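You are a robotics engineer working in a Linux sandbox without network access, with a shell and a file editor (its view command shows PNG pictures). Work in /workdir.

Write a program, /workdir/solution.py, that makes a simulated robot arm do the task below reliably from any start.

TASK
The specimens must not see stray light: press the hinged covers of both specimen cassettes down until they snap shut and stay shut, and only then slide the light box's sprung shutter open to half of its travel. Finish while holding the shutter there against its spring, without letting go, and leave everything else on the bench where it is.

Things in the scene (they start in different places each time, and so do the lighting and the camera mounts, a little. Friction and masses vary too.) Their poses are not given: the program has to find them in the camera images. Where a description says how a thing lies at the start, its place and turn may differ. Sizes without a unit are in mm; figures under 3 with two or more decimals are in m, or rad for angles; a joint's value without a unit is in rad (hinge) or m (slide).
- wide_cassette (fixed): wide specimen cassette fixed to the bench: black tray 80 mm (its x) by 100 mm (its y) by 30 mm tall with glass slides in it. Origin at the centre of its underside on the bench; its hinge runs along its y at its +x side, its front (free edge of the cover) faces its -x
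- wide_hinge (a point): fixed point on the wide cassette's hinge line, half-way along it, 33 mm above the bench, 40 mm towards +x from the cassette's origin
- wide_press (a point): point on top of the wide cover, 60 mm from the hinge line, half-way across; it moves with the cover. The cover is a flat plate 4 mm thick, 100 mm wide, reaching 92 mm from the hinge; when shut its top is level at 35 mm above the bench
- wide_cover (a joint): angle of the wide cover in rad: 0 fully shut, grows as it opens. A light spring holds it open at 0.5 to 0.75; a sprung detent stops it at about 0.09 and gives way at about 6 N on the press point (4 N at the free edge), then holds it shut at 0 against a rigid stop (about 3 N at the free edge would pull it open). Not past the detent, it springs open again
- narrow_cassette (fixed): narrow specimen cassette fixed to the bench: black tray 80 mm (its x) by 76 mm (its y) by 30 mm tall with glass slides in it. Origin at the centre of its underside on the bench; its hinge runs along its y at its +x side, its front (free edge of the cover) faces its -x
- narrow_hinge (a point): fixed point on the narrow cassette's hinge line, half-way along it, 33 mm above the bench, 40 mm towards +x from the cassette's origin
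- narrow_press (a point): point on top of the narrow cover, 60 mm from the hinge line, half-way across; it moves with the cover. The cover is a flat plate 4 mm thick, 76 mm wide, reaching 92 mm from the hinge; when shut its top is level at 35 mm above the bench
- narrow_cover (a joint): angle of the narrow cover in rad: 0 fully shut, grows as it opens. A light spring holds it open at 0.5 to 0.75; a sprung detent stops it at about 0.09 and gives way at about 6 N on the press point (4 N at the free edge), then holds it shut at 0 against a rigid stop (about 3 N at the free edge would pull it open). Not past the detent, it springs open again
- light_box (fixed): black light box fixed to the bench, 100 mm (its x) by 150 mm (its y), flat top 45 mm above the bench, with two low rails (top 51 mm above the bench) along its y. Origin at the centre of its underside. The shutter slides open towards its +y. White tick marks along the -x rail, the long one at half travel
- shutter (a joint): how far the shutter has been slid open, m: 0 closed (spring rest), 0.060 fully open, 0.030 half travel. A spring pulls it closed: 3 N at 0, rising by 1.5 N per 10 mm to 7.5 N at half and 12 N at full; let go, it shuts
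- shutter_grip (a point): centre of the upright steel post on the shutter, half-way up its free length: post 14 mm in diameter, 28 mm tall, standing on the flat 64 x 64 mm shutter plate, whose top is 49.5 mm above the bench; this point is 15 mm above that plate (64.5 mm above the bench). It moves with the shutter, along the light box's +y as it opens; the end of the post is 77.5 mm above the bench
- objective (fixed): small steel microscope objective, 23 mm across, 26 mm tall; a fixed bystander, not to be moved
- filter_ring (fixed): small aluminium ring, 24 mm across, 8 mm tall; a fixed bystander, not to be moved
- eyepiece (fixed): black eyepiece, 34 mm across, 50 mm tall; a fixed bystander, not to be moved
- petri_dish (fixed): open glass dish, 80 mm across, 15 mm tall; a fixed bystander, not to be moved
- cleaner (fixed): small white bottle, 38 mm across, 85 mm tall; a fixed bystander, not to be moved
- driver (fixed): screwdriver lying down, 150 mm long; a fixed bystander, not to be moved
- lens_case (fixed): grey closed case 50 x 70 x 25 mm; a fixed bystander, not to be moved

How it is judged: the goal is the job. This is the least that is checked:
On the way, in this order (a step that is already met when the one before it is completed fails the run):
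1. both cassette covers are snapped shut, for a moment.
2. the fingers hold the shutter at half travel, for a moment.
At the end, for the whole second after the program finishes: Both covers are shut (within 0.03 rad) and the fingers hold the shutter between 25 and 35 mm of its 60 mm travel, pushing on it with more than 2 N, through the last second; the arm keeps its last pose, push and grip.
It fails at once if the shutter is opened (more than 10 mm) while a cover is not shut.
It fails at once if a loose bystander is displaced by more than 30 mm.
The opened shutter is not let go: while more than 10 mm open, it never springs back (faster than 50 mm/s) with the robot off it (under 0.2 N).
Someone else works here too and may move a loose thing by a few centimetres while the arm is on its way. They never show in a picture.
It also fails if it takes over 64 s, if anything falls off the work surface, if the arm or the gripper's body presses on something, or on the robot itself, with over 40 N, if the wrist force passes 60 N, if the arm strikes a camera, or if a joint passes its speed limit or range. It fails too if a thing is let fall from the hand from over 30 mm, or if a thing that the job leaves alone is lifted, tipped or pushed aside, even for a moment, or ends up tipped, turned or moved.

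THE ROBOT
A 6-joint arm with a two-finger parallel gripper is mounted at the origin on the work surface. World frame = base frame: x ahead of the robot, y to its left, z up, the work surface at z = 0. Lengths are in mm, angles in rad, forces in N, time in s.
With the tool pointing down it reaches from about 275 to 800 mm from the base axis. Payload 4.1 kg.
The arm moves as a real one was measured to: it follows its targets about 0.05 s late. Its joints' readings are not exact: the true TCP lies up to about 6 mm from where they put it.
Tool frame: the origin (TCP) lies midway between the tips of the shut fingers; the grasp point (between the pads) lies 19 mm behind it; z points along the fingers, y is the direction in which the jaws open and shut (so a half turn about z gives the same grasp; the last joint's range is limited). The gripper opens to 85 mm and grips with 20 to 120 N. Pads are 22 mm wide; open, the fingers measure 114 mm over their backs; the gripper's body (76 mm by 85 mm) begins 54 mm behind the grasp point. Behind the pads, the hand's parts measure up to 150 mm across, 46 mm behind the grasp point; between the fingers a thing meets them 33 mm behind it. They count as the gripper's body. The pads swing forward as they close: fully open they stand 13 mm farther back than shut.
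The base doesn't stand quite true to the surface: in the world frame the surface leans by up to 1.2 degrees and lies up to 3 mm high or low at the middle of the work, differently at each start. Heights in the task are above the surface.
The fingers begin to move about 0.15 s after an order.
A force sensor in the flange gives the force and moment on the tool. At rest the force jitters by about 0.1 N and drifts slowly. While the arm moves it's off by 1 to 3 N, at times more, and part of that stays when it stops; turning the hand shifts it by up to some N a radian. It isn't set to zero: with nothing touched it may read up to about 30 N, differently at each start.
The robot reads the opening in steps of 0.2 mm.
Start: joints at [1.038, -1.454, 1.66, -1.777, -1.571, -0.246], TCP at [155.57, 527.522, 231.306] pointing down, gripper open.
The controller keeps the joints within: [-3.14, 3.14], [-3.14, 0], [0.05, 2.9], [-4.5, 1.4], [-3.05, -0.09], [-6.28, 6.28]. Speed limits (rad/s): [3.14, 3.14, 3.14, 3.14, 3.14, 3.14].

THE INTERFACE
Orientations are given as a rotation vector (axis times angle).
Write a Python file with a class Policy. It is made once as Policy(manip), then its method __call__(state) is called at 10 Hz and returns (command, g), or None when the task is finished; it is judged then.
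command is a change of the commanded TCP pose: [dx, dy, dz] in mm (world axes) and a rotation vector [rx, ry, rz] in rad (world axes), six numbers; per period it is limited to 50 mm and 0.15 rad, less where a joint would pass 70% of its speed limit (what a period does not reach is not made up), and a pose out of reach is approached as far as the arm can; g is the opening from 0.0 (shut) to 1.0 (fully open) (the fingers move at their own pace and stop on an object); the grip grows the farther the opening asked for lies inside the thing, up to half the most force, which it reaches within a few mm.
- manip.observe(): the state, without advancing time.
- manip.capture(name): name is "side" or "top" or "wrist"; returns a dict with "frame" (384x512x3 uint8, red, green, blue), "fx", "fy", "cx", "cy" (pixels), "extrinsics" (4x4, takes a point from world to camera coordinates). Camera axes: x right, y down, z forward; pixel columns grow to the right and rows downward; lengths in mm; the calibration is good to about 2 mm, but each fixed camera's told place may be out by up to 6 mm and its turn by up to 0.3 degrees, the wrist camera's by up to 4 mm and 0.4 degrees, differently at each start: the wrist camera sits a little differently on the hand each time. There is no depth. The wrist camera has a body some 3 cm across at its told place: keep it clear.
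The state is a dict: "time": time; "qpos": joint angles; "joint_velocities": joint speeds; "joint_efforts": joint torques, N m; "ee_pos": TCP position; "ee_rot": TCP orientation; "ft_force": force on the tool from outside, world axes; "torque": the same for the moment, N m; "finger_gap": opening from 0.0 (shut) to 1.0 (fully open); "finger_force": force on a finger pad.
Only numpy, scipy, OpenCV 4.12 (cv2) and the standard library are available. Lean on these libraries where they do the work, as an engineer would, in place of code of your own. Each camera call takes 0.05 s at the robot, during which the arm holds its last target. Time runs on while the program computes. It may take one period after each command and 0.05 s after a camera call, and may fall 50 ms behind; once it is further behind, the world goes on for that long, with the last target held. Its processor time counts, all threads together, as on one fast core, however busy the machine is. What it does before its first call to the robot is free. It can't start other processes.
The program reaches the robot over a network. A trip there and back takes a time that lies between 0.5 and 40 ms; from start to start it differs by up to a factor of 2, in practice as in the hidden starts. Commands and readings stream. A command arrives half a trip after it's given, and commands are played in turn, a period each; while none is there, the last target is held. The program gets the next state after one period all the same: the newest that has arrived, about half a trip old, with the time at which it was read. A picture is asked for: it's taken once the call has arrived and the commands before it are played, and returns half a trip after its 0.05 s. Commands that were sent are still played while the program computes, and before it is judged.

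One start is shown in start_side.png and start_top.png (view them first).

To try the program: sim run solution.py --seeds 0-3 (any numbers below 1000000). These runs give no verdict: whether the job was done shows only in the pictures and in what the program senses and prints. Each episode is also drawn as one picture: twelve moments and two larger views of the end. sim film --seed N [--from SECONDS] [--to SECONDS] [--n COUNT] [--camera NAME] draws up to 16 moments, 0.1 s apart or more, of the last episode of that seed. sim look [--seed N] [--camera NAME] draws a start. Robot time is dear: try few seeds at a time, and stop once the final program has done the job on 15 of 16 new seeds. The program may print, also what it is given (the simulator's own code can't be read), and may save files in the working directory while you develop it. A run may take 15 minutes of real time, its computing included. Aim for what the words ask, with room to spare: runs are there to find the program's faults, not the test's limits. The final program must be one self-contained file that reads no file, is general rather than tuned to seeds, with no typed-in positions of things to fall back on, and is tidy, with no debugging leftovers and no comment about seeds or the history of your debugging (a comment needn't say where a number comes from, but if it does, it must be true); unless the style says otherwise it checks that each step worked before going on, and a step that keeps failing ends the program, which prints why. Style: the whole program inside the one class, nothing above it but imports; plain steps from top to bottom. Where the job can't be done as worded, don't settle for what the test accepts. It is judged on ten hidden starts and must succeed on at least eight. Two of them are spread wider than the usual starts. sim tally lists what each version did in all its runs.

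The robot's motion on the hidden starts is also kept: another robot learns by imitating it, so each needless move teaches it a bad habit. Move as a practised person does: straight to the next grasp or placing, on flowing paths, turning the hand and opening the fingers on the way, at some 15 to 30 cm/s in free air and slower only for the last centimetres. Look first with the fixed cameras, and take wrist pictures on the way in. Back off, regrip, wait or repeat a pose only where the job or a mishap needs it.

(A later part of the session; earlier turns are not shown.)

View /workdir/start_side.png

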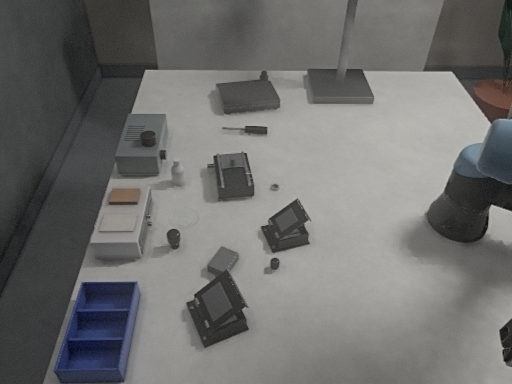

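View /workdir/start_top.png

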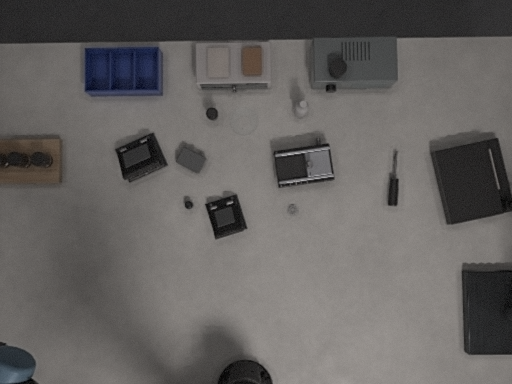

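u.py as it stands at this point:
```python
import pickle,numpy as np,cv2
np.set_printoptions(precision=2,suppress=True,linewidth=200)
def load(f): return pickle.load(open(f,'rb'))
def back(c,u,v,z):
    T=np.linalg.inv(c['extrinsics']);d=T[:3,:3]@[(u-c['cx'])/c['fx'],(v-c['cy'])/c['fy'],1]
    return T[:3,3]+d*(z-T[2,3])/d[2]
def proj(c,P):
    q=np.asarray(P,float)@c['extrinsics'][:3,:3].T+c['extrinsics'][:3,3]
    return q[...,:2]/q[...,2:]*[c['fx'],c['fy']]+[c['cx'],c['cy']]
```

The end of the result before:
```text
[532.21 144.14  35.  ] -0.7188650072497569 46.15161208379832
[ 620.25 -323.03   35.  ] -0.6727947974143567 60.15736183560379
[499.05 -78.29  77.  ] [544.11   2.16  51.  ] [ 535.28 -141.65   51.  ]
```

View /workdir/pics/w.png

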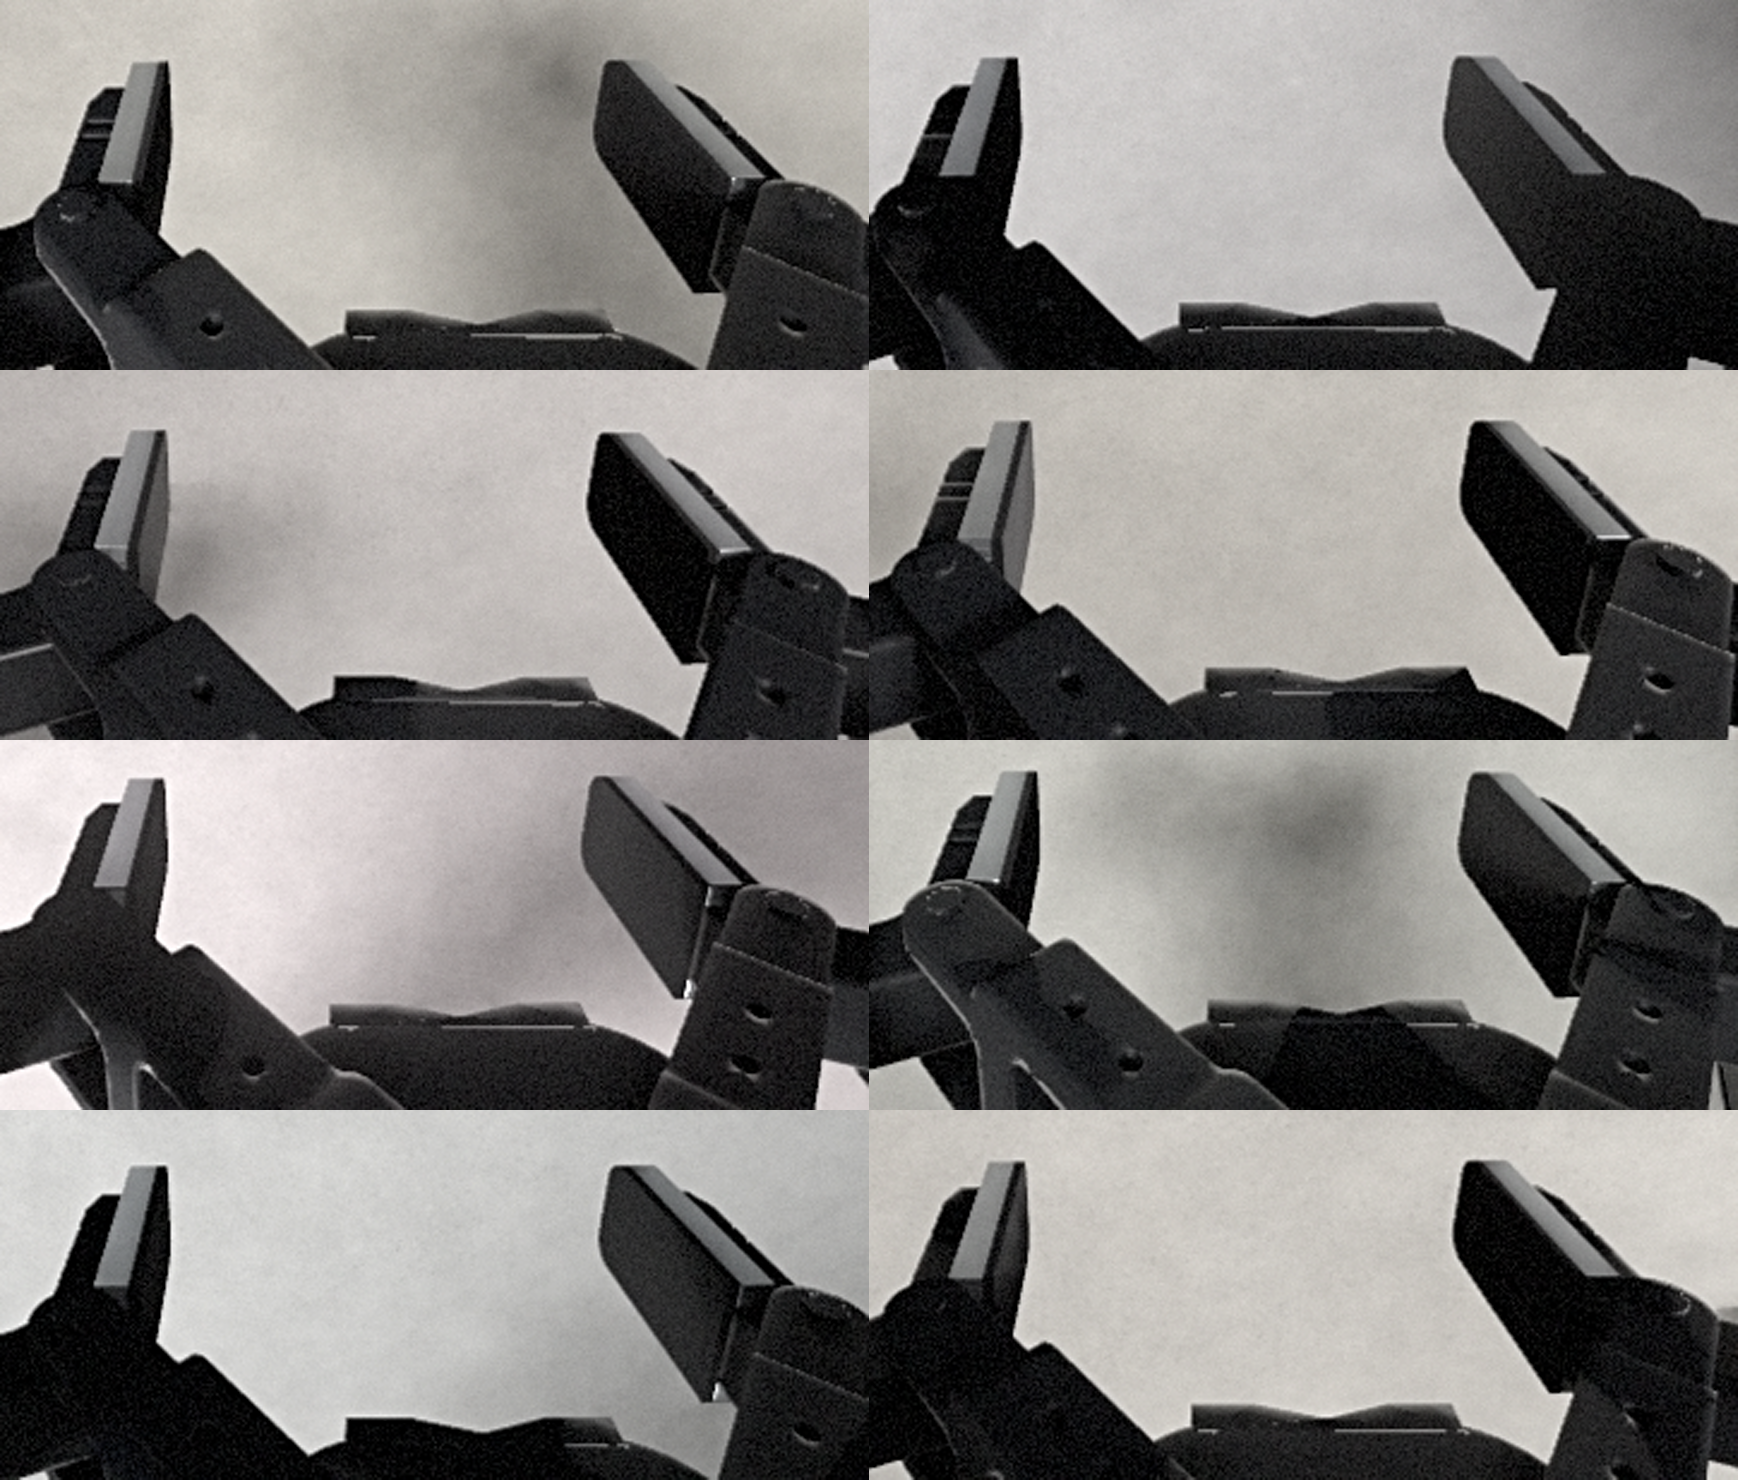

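```bash
cd /workdir; cat > survey.py <<'E'
import numpy as np, pickle
from scipy.spatial.transform import Rotation as Ro
np.set_printoptions(precision=2,suppress=True)
def R(y): c,s=np.cos(y),np.sin(y); return Ro.from_matrix([[-s,c,0],[c,s,0],[0,0,-1]])
class Policy:
    def __init__(s, m): s.m=m; s.gen=None; s.P={}
    def __call__(s, st):
        s.st=st
        if s.gen is None:
            s.p=st['ee_pos'].copy(); s.r=Ro.from_rotvec(st['ee_rot']); s.g=1.; s.gen=s.run()
        return next(s.gen,None)
    def go(s,p,yaw,v=250):
        p=np.array(p,float);d=p-s.p;w=(R(yaw)*s.r.inv()).as_rotvec()
        n=int(max(np.linalg.norm(d)/v*15,np.linalg.norm(w)*15,4))
        for k in np.diff((1-np.cos(np.linspace(0,np.pi,n+1)))/2): yield np.r_[d,w]*k,s.g
        s.p=p;s.r=R(yaw)
        for _ in range(2): yield np.zeros(6),s.g
    def snap(s,n,cams=('wrist',)):
        for c in cams: s.P[n+'_'+c]=dict(s.m.capture(c),state=s.m.observe())
    def step(s,d):
        s.p=s.p+d; yield np.r_[d,0,0,0],s.g
        print('%.2f'%s.st['time'],s.p,s.st['ee_pos'],s.st['ft_force']-s.f0,'%.1f %.1f'%(s.st['finger_gap']*85,s.st['finger_force']))
    def run(s):
        s.snap('start',('wrist','top','side'))
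        h=np.array([532.2,144.1,0]);yaw=-.72;ex=np.array([np.cos(yaw),np.sin(yaw),0]);ey=np.array([-ex[1],ex[0],0]);ez=np.array([0,0,1.])
        yield from s.go(h-40*ex+80*ey+130*ez,yaw); s.snap('c0')
        yield from s.go(h-10*ex-60*ey+120*ez,yaw); s.snap('c1')
        s.g=0.
        yield from s.go(h-45*ex+120*ez,yaw); s.snap('c2')
        yield from s.go(h-62*ex+55*ez,yaw,100)
        s.f0=s.st['ft_force'].copy()
        while s.p[2]>20 and (s.st['ft_force']-s.f0)[2]<14: yield from s.step(-.8*ez)
        for _ in range(4): yield from s.step(0*ez)
        for _ in range(4): yield from s.step(1*ez)
        s.g=.5
        yield from s.go(h-62*ex+110*ez,yaw); s.snap('c3',('wrist','top','side'))
        b=np.array([499,-78.3,0]);yaw=-.061;ex=np.array([np.cos(yaw),np.sin(yaw),0]);ey=np.array([-ex[1],ex[0],0])
        yield from s.go(b+50*ey+125*ez,yaw); s.snap('b0')
        yield from s.go(b-60*ey+110*ez,yaw); s.snap('b1')
        yield from s.go(b+100*ez,yaw); s.snap('b2',('wrist','top','side'))
        pickle.dump(s.P,open('/workdir/data/survey.pkl','wb'))
E
sim run survey.py --seeds 0
python3 -c "
from u import *
P=load('data/survey.pkl')
f=lambda k:cv2.resize((255*(P[k]['frame'][...,::-1]/255)**.65).astype('u1'),None,fx=1.9,fy=1.9,interpolation=cv2.INTER_CUBIC)
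cv2.imwrite('pics/a.png',np.vstack([np.hstack([f('c0_wrist'),f('c1_wrist')]),np.hstack([f('c2_wrist'),f('c3_wrist')])]))
cv2.imwrite('pics/b.png',np.vstack([np.hstack([f('b0_wrist'),f('b1_wrist')]),np.hstack([f('b2_wrist'),f('b2_side')])]))
"
```

View /workdir/pics/a.png

View /workdir/pics/b.png

```text
seed 0: ran (14.14 s)
  peaks (forces smoothed over 0.04 s; joint_speed as a share of its limit): {'wrist_N': 26.12, 'joint_speed': 0.45}
  printed:
    6.46 [485.59 184.98  54.2 ] [485.63 185.08  54.69] [-0.59  0.15  0.41] 0.0 0.3
    6.56 [485.59 184.98  53.4 ] [485.6  185.08  53.86] [-1.13 -0.17  0.36] 0.0 0.4
    6.66 [485.59 184.98  52.6 ] [485.61 185.04  53.08] [-0.61  0.54  0.71] 0.0 0.4
    6.76 [485.59 184.98  51.8 ] [485.6  185.03  52.27] [-1.12  0.47  0.71] 0.0 0.4
    6.86 [485.59 184.98  51.  ] [485.59 185.06  51.46] [-1.25  0.48  0.56] 0.0 0.4
    6.96 [485.59 184.98  50.2 ] [485.61 185.08  50.69] [-1.37  0.41  0.72] 0.0 0.4
    7.06 [485.59 184.98  49.4 ] [485.57 185.05  49.86] [-1.27  0.36  0.63] 0.0 0.4
    7.16 [485.59 184.98  48.6 ] [485.56 185.09  49.04] [-1.07  0.8   1.2 ] 0.0 0.4
    7.26 [485.59 184.98  47.8 ] [485.59 185.09  48.26] [-1.54  0.95  1.47] 0.0 0.9
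    7.36 [485.59 184.98  47.  ] [485.62 185.15  47.59] [-3.79  0.6   6.77] 0.0 3.4
    7.46 [485.59 184.98  46.2 ] [485.62 185.2   46.94] [-4.76  0.98  7.57] 0.0 3.8
    7.56 [485.59 184.98  45.4 ] [485.52 185.25  46.06] [-4.08  1.61  6.29] 0.0 3.2
    7.66 [485.59 184.98  44.6 ] [485.5  185.27  45.2 ] [-3.55  2.06  3.83] 0.0 2.0
    7.76 [485.59 184.98  43.8 ] [485.55 185.25  44.37] [-2.33  2.01  2.82] 0.0 1.5
    7.86 [485.59 184.98  43.  ] [485.58 185.2   43.54] [-0.86  1.21  1.26] 0.0 0.6
    7.96 [485.59 184.98  42.2 ] [485.61 185.    42.68] [-0.54 -0.08 -0.28] 0.0 0.0
    8.06 [485.59 184.98  41.4 ] [485.69 185.05  42.07] [-4.83 -0.46 10.43] 0.0 5.4
    8.16 [485.59 184.98  40.6 ] [485.84 185.09  41.71] [-9.95 -1.27 20.78] 0.0 10.5
    8.26 [485.59 184.98  40.6 ] [485.85 185.12  41.58] [-11.46  -1.72  23.81] 0.0 11.9
    8.36 [485.59 184.98  40.6 ] [485.87 185.12  41.6 ] [-11.49  -1.85  23.02] 0.0 11.5
    8.46 [485.59 184.98  40.6 ] [485.88 185.08  41.62] [-11.35  -1.62  22.98] 0.0 11.5
    8.56 [485.59 184.98  40.6 ] [485.87 185.15  41.64] [-11.32  -1.61  23.09] 0.0 11.5
    8.66 [485.59 184.98  41.6 ] [485.78 185.09  41.93] [-7.8  -1.61 13.32] 0.0 6.8
    8.76 [485.59 184.98  42.6 ] [485.6  185.01  42.38] [-0.96 -0.04  0.64] 0.0 0.4
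    8.86 [485.59 184.98  43.6 ] [485.6  185.01  43.18] [-0.63 -0.12 -0.57] 0.0 0.0
    8.96 [485.59 184.98  44.6 ] [485.6  185.03  44.13] [-0.69 -0.55 -0.3 ] 0.0 0.0
seed 0 drawn, picture: /workdir/pics/film_9_0.png
1 run
```

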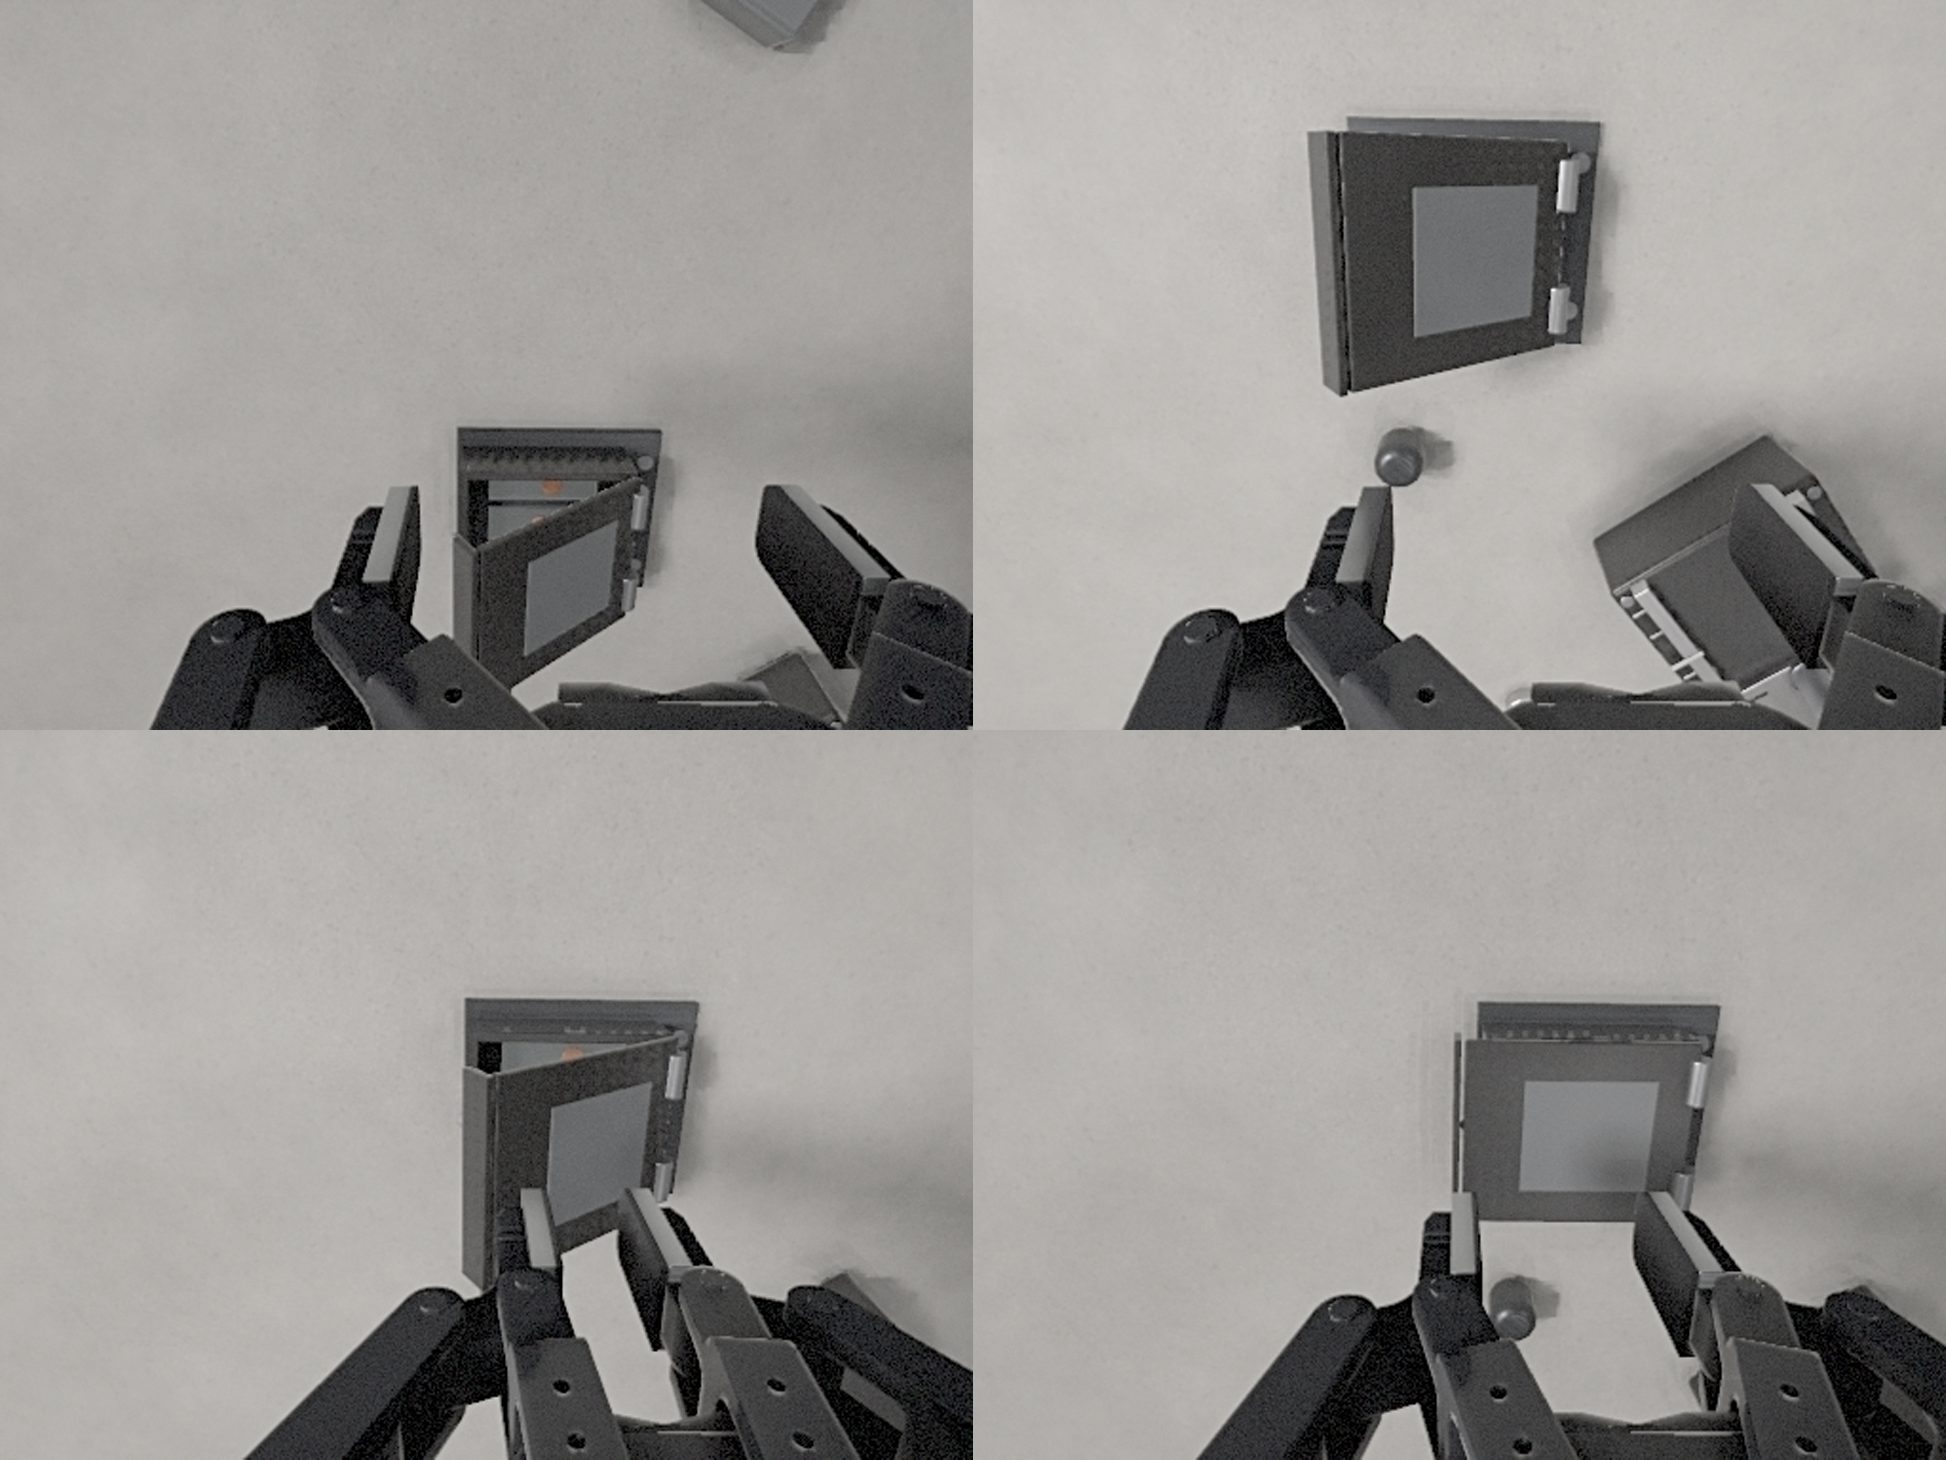

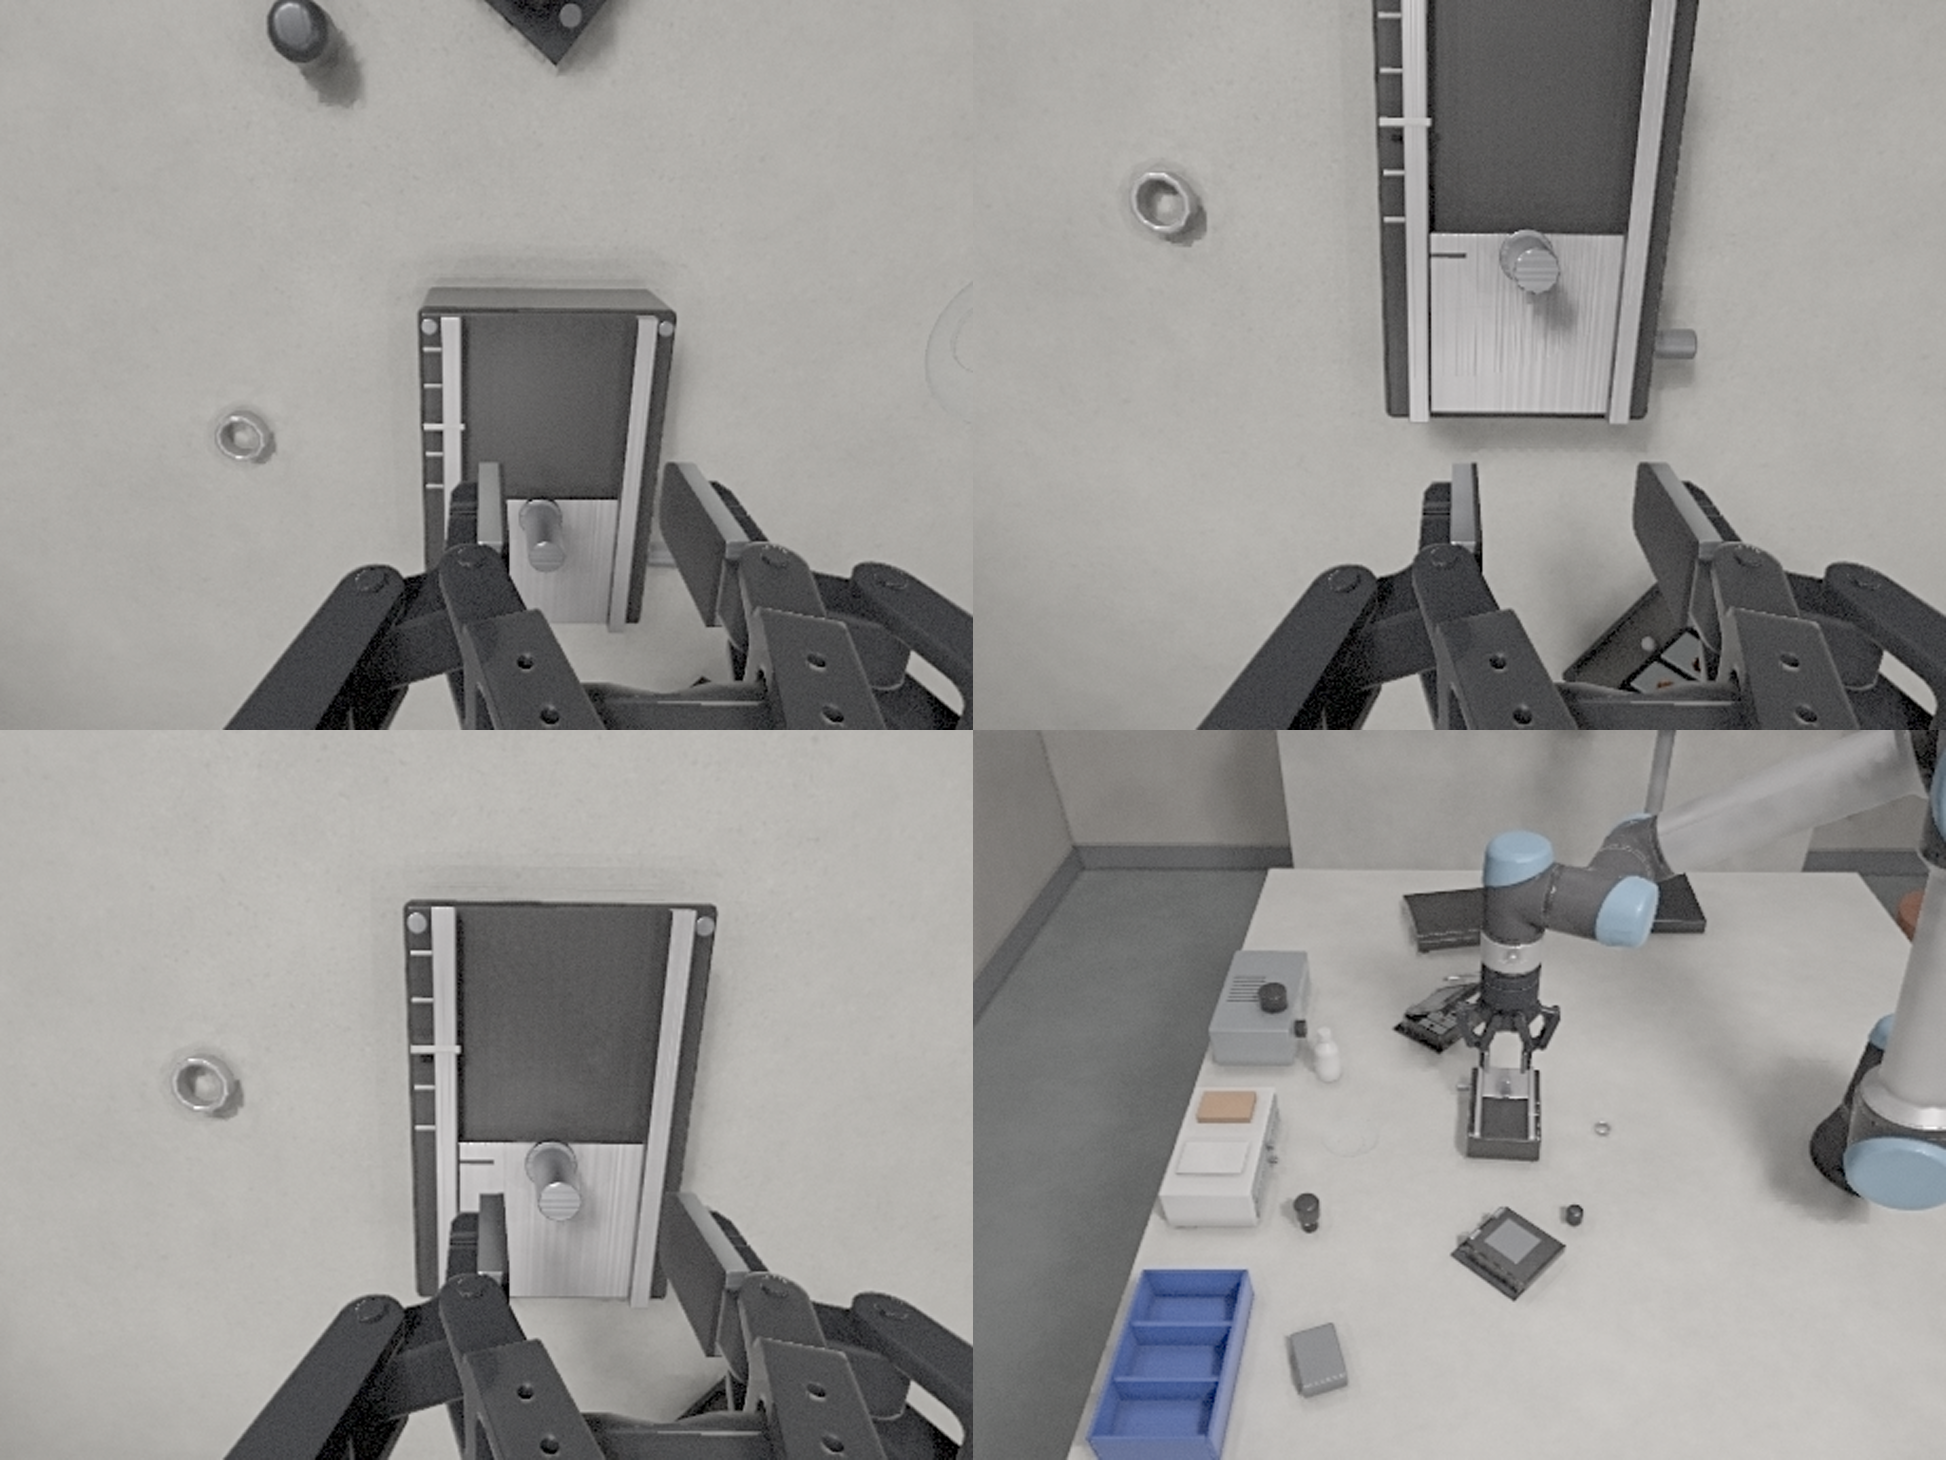

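```bash
cd /workdir; cat > m.py <<'E'
from u import *
from scipy.spatial.transform import Rotation as Ro
from scipy.optimize import least_squares
P=load('data/survey.pkl')
off={'c0':(0,0),'c1':(973,0),'c2':(0,730),'c3':(973,730),'b0':(0,0),'b1':(973,0),'b2':(0,730)}
def px(k,p): return (np.array(p)-off[k]+.5)/1.9-.5
def W(x,p): return Ro.from_euler('z',x[3]).apply(p)+x[:3]
def tri(x,z=None,**o):
    f=lambda p:np.concatenate([proj(P[k+'_wrist'],W(x,p))-px(k,v) for k,v in o.items()]+([[10*(p[2]-z)]] if z is not None else []))
    r=least_squares(f,[0,0,30.]);return r.x,np.abs(r.fun).max().round(1)
# cassette from shut cover + 
def fitc(x):
    a=x[4];tp=lambda r,y:[40-r*np.cos(a)+2*np.sin(a),y,33+r*np.sin(a)+2*np.cos(a)]
    L=[('c3',[-52,38,35],(1464,1040)),('c3',[-52,-38,35],(1463,1220)),('c3',[40,38,35],(1702,1041)),('c1',tp(92,38),(1343,133)),('c1',tp(92,-38),(1352,390)),('c0',tp(92,38),(481,547)),('c2',tp(92,38),(497,1076)),('c1',tp(0,38),(1568,143)),('c1',tp(0,-38),(1556,345)),('c0',tp(0,-38),(625,616))]
    return np.concatenate([proj(P[k+'_wrist'],W(x,p))-px(k,v) for k,p,v in L])
r=least_squares(fitc,[500,170,0,-.72,.6]);x=r.x;print(x,r.fun)
print('flange',tri(x,c0=(458,428),c1=(1348,117),c2=(465,998),c3=(1478,1002)),tri(x,c0=(661,430),c1=(1600,122),c2=(698,1002),c3=(1720,1005)),tri(x,c0=(645,586),c1=(1581,343),c2=(673,1193)))
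print('label',[tri(x,35,c3=p) for p in((1525,1081),(1659,1082),(1520,1191))])
print('lip',tri(x,c0=(454,535),c1=(1309,132),c2=(464,1068)),tri(x,c0=(474,548),c1=(1335,131),c2=(491,1078)),tri(x,c1=(1324,384),c2=(463,1275)))
print('knuckle',tri(x,c0=(641,487),c1=(1570,160),c2=(677,1056),c3=(1699,1062)),tri(x,c0=(638,530),c1=(1566,212),c2=(673,1098),c3=(1695,1105)),tri(x,c0=(630,580),c1=(1560,287),c2=(664,1164)),tri(x,c0=(627,611),c1=(1557,333),c2=(660,1200)))
def fitb(x):
    L=[('b2',[-50,75,45],(404,900)),('b2',[50,75,45],(718,904)),('b2',[-50,-75,45],(417,1297)),('b1',[-50,-75,45],(1387,417)),('b1',[50,-75,45],(1647,419)),('b0',[-50,75,45],(418,309)),('b0',[50,75,45],(677,311)),('b0',[-50,75,0],(429,288)),('b0',[50,75,0],(648,290))]
    return np.concatenate([proj(P[k+'_wrist'],W(x,p))-px(k,v) for k,p,v in L])
r=least_squares(fitb,[500,-70,0,0]);x=r.x;print(x,r.fun)
print('post',tri(x,b0=(547,556),b1=(1537,270),b2=(560,1200)),tri(x,77.5,b0=(547,556),b1=(1537,270),b2=(560,1200)))
print('rails',[tri(x,51,b2=p)[0] for p in((432,908),(454,908),(674,910),(697,911),(632,1306),(648,1306))],[tri(x,51,b1=p)[0] for p in((1411,422),(1428,422),(1610,423),(1628,423))])
print('plate',[tri(x,49.5,b1=p)[0] for p in((1431,233),(1624,236),(1432,411),(1607,414),(1431,255),(1465,255),(1500,257),(1553,257))],tri(x,49.5,b2=(460,1142)))
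print('ticks',[tri(x,b2=p,b0=q)[0] for p,q in(((411,953),(423,349)),((412,999),(424,386)),((410,1049),(423,427)),((414,1087),(426,454)),((415,1128),(426,486)))])
# fingers
D=[load(f'data/s{i}.pkl') for i in range(8)]
st=D[0]['state'];T=np.eye(4);T[:3,:3]=Ro.from_rotvec(st['ee_rot']).as_matrix();T[:3,3]=st['ee_pos']
c=dict(D[0]['wrist']);c['extrinsics']=c['extrinsics']@T;print(np.linalg.inv(c['extrinsics']))
im=np.mean([d['wrist']['frame'][...,::-1] for d in D],0);im=cv2.resize(cv2.convertScaleAbs(im,alpha=1.7),None,fx=5,fy=5,interpolation=cv2.INTER_CUBIC)
for s in(-1,1):
    q=proj(c,[[11,s*42.5,-13],[-11,s*42.5,-13],[-11,s*42.5,-50.5],[11,s*42.5,-50.5]]);cv2.polylines(im,[np.int32((q+.5)*5)],True,(0,0,255))
cv2.imwrite('pics/a.png',im[1200:,800:2400])
E
python3 m.py
```

View /workdir/pics/a.png

```text
[500.77 160.24   2.03  -0.74   0.65] [-2.15 -0.5  -3.32 -1.87  0.87  1.14 -0.99  0.31  0.31  2.04 -0.2   0.12 -0.29 -0.32  3.13  0.71  1.52  0.21  1.51 -3.3 ]
flange (array([-44.53,  47.41,   8.9 ]), np.float64(0.3)) (array([55.85, 47.48,  7.94]), np.float64(0.4)) (array([ 55.96, -44.41,   9.41]), np.float64(0.9))
label [(array([-26.62,  21.86,  35.  ]), np.float64(0.0)), (array([25.09, 22.34, 35.  ]), np.float64(0.0)), (array([-26.15, -25.64,  35.  ]), np.float64(0.0))]
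lip (array([-42.41,  38.47,  83.67]), np.float64(0.2)) (array([-34.03,  38.24,  91.24]), np.float64(1.1)) (array([-42.08, -36.37,  86.26]), np.float64(0.3))
knuckle (array([39.54, 31.73, 36.72]), np.float64(1.4)) (array([38.38, 14.94, 42.31]), np.float64(1.5)) (array([ 37.87, -12.42,  44.19]), np.float64(0.5)) (array([ 38.19, -29.99,  43.81]), np.float64(0.8))
[498.38 -74.13   1.75  -0.07] [-0.12  1.31  0.1   1.07 -0.18 -0.09 -0.14  0.8   0.41  1.02  0.06 -0.87  0.27 -0.55 -0.07 -1.96 -0.42 -1.84]
post (array([ -0.24, -11.2 ,  80.64]), np.float64(0.3)) (array([  0.19, -12.51,  77.51]), np.float64(1.5))
rails [array([-40.55,  73.58,  51.  ]), array([-33.76,  73.65,  51.  ]), array([34.24, 73.79, 51.  ]), array([41.38, 73.57, 51.  ]), array([ 34.57, -73.72,  51.  ]), array([ 40.8 , -73.66,  51.  ])] [array([-40.24, -73.61,  51.  ]), array([-33.91, -73.54,  51.  ]), array([ 33.88, -73.27,  51.  ]), array([ 40.59, -73.2 ,  51.  ])]
plate [array([-32.51,  -4.52,  49.5 ]), array([32.64, -4.84, 49.5 ]), array([-32.47, -69.73,  49.5 ]), array([ 32.85, -70.29,  49.5 ]), array([-32.54, -11.89,  49.5 ]), array([-20.95, -11.77,  49.5 ]), array([ -8.99, -12.33,  49.5 ]), array([  9.1 , -12.15,  49.5 ])] (array([-32.25,  -5.58,  49.5 ]), np.float64(0.0))
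ticks [array([-47.74,  59.8 ,  49.95]), array([-47.46,  45.64,  52.85]), array([-47.9 ,  30.32,  57.5 ]), array([-47.68,  15.49,  51.6 ]), array([-48.02,  -0.06,  50.34])]
[[   0.     -0.95   -0.32   82.76]
 [   1.      0.      0.    -24.  ]
 [  -0.     -0.32    0.95 -142.76]
 [   0.      0.      0.      1.  ]]
```

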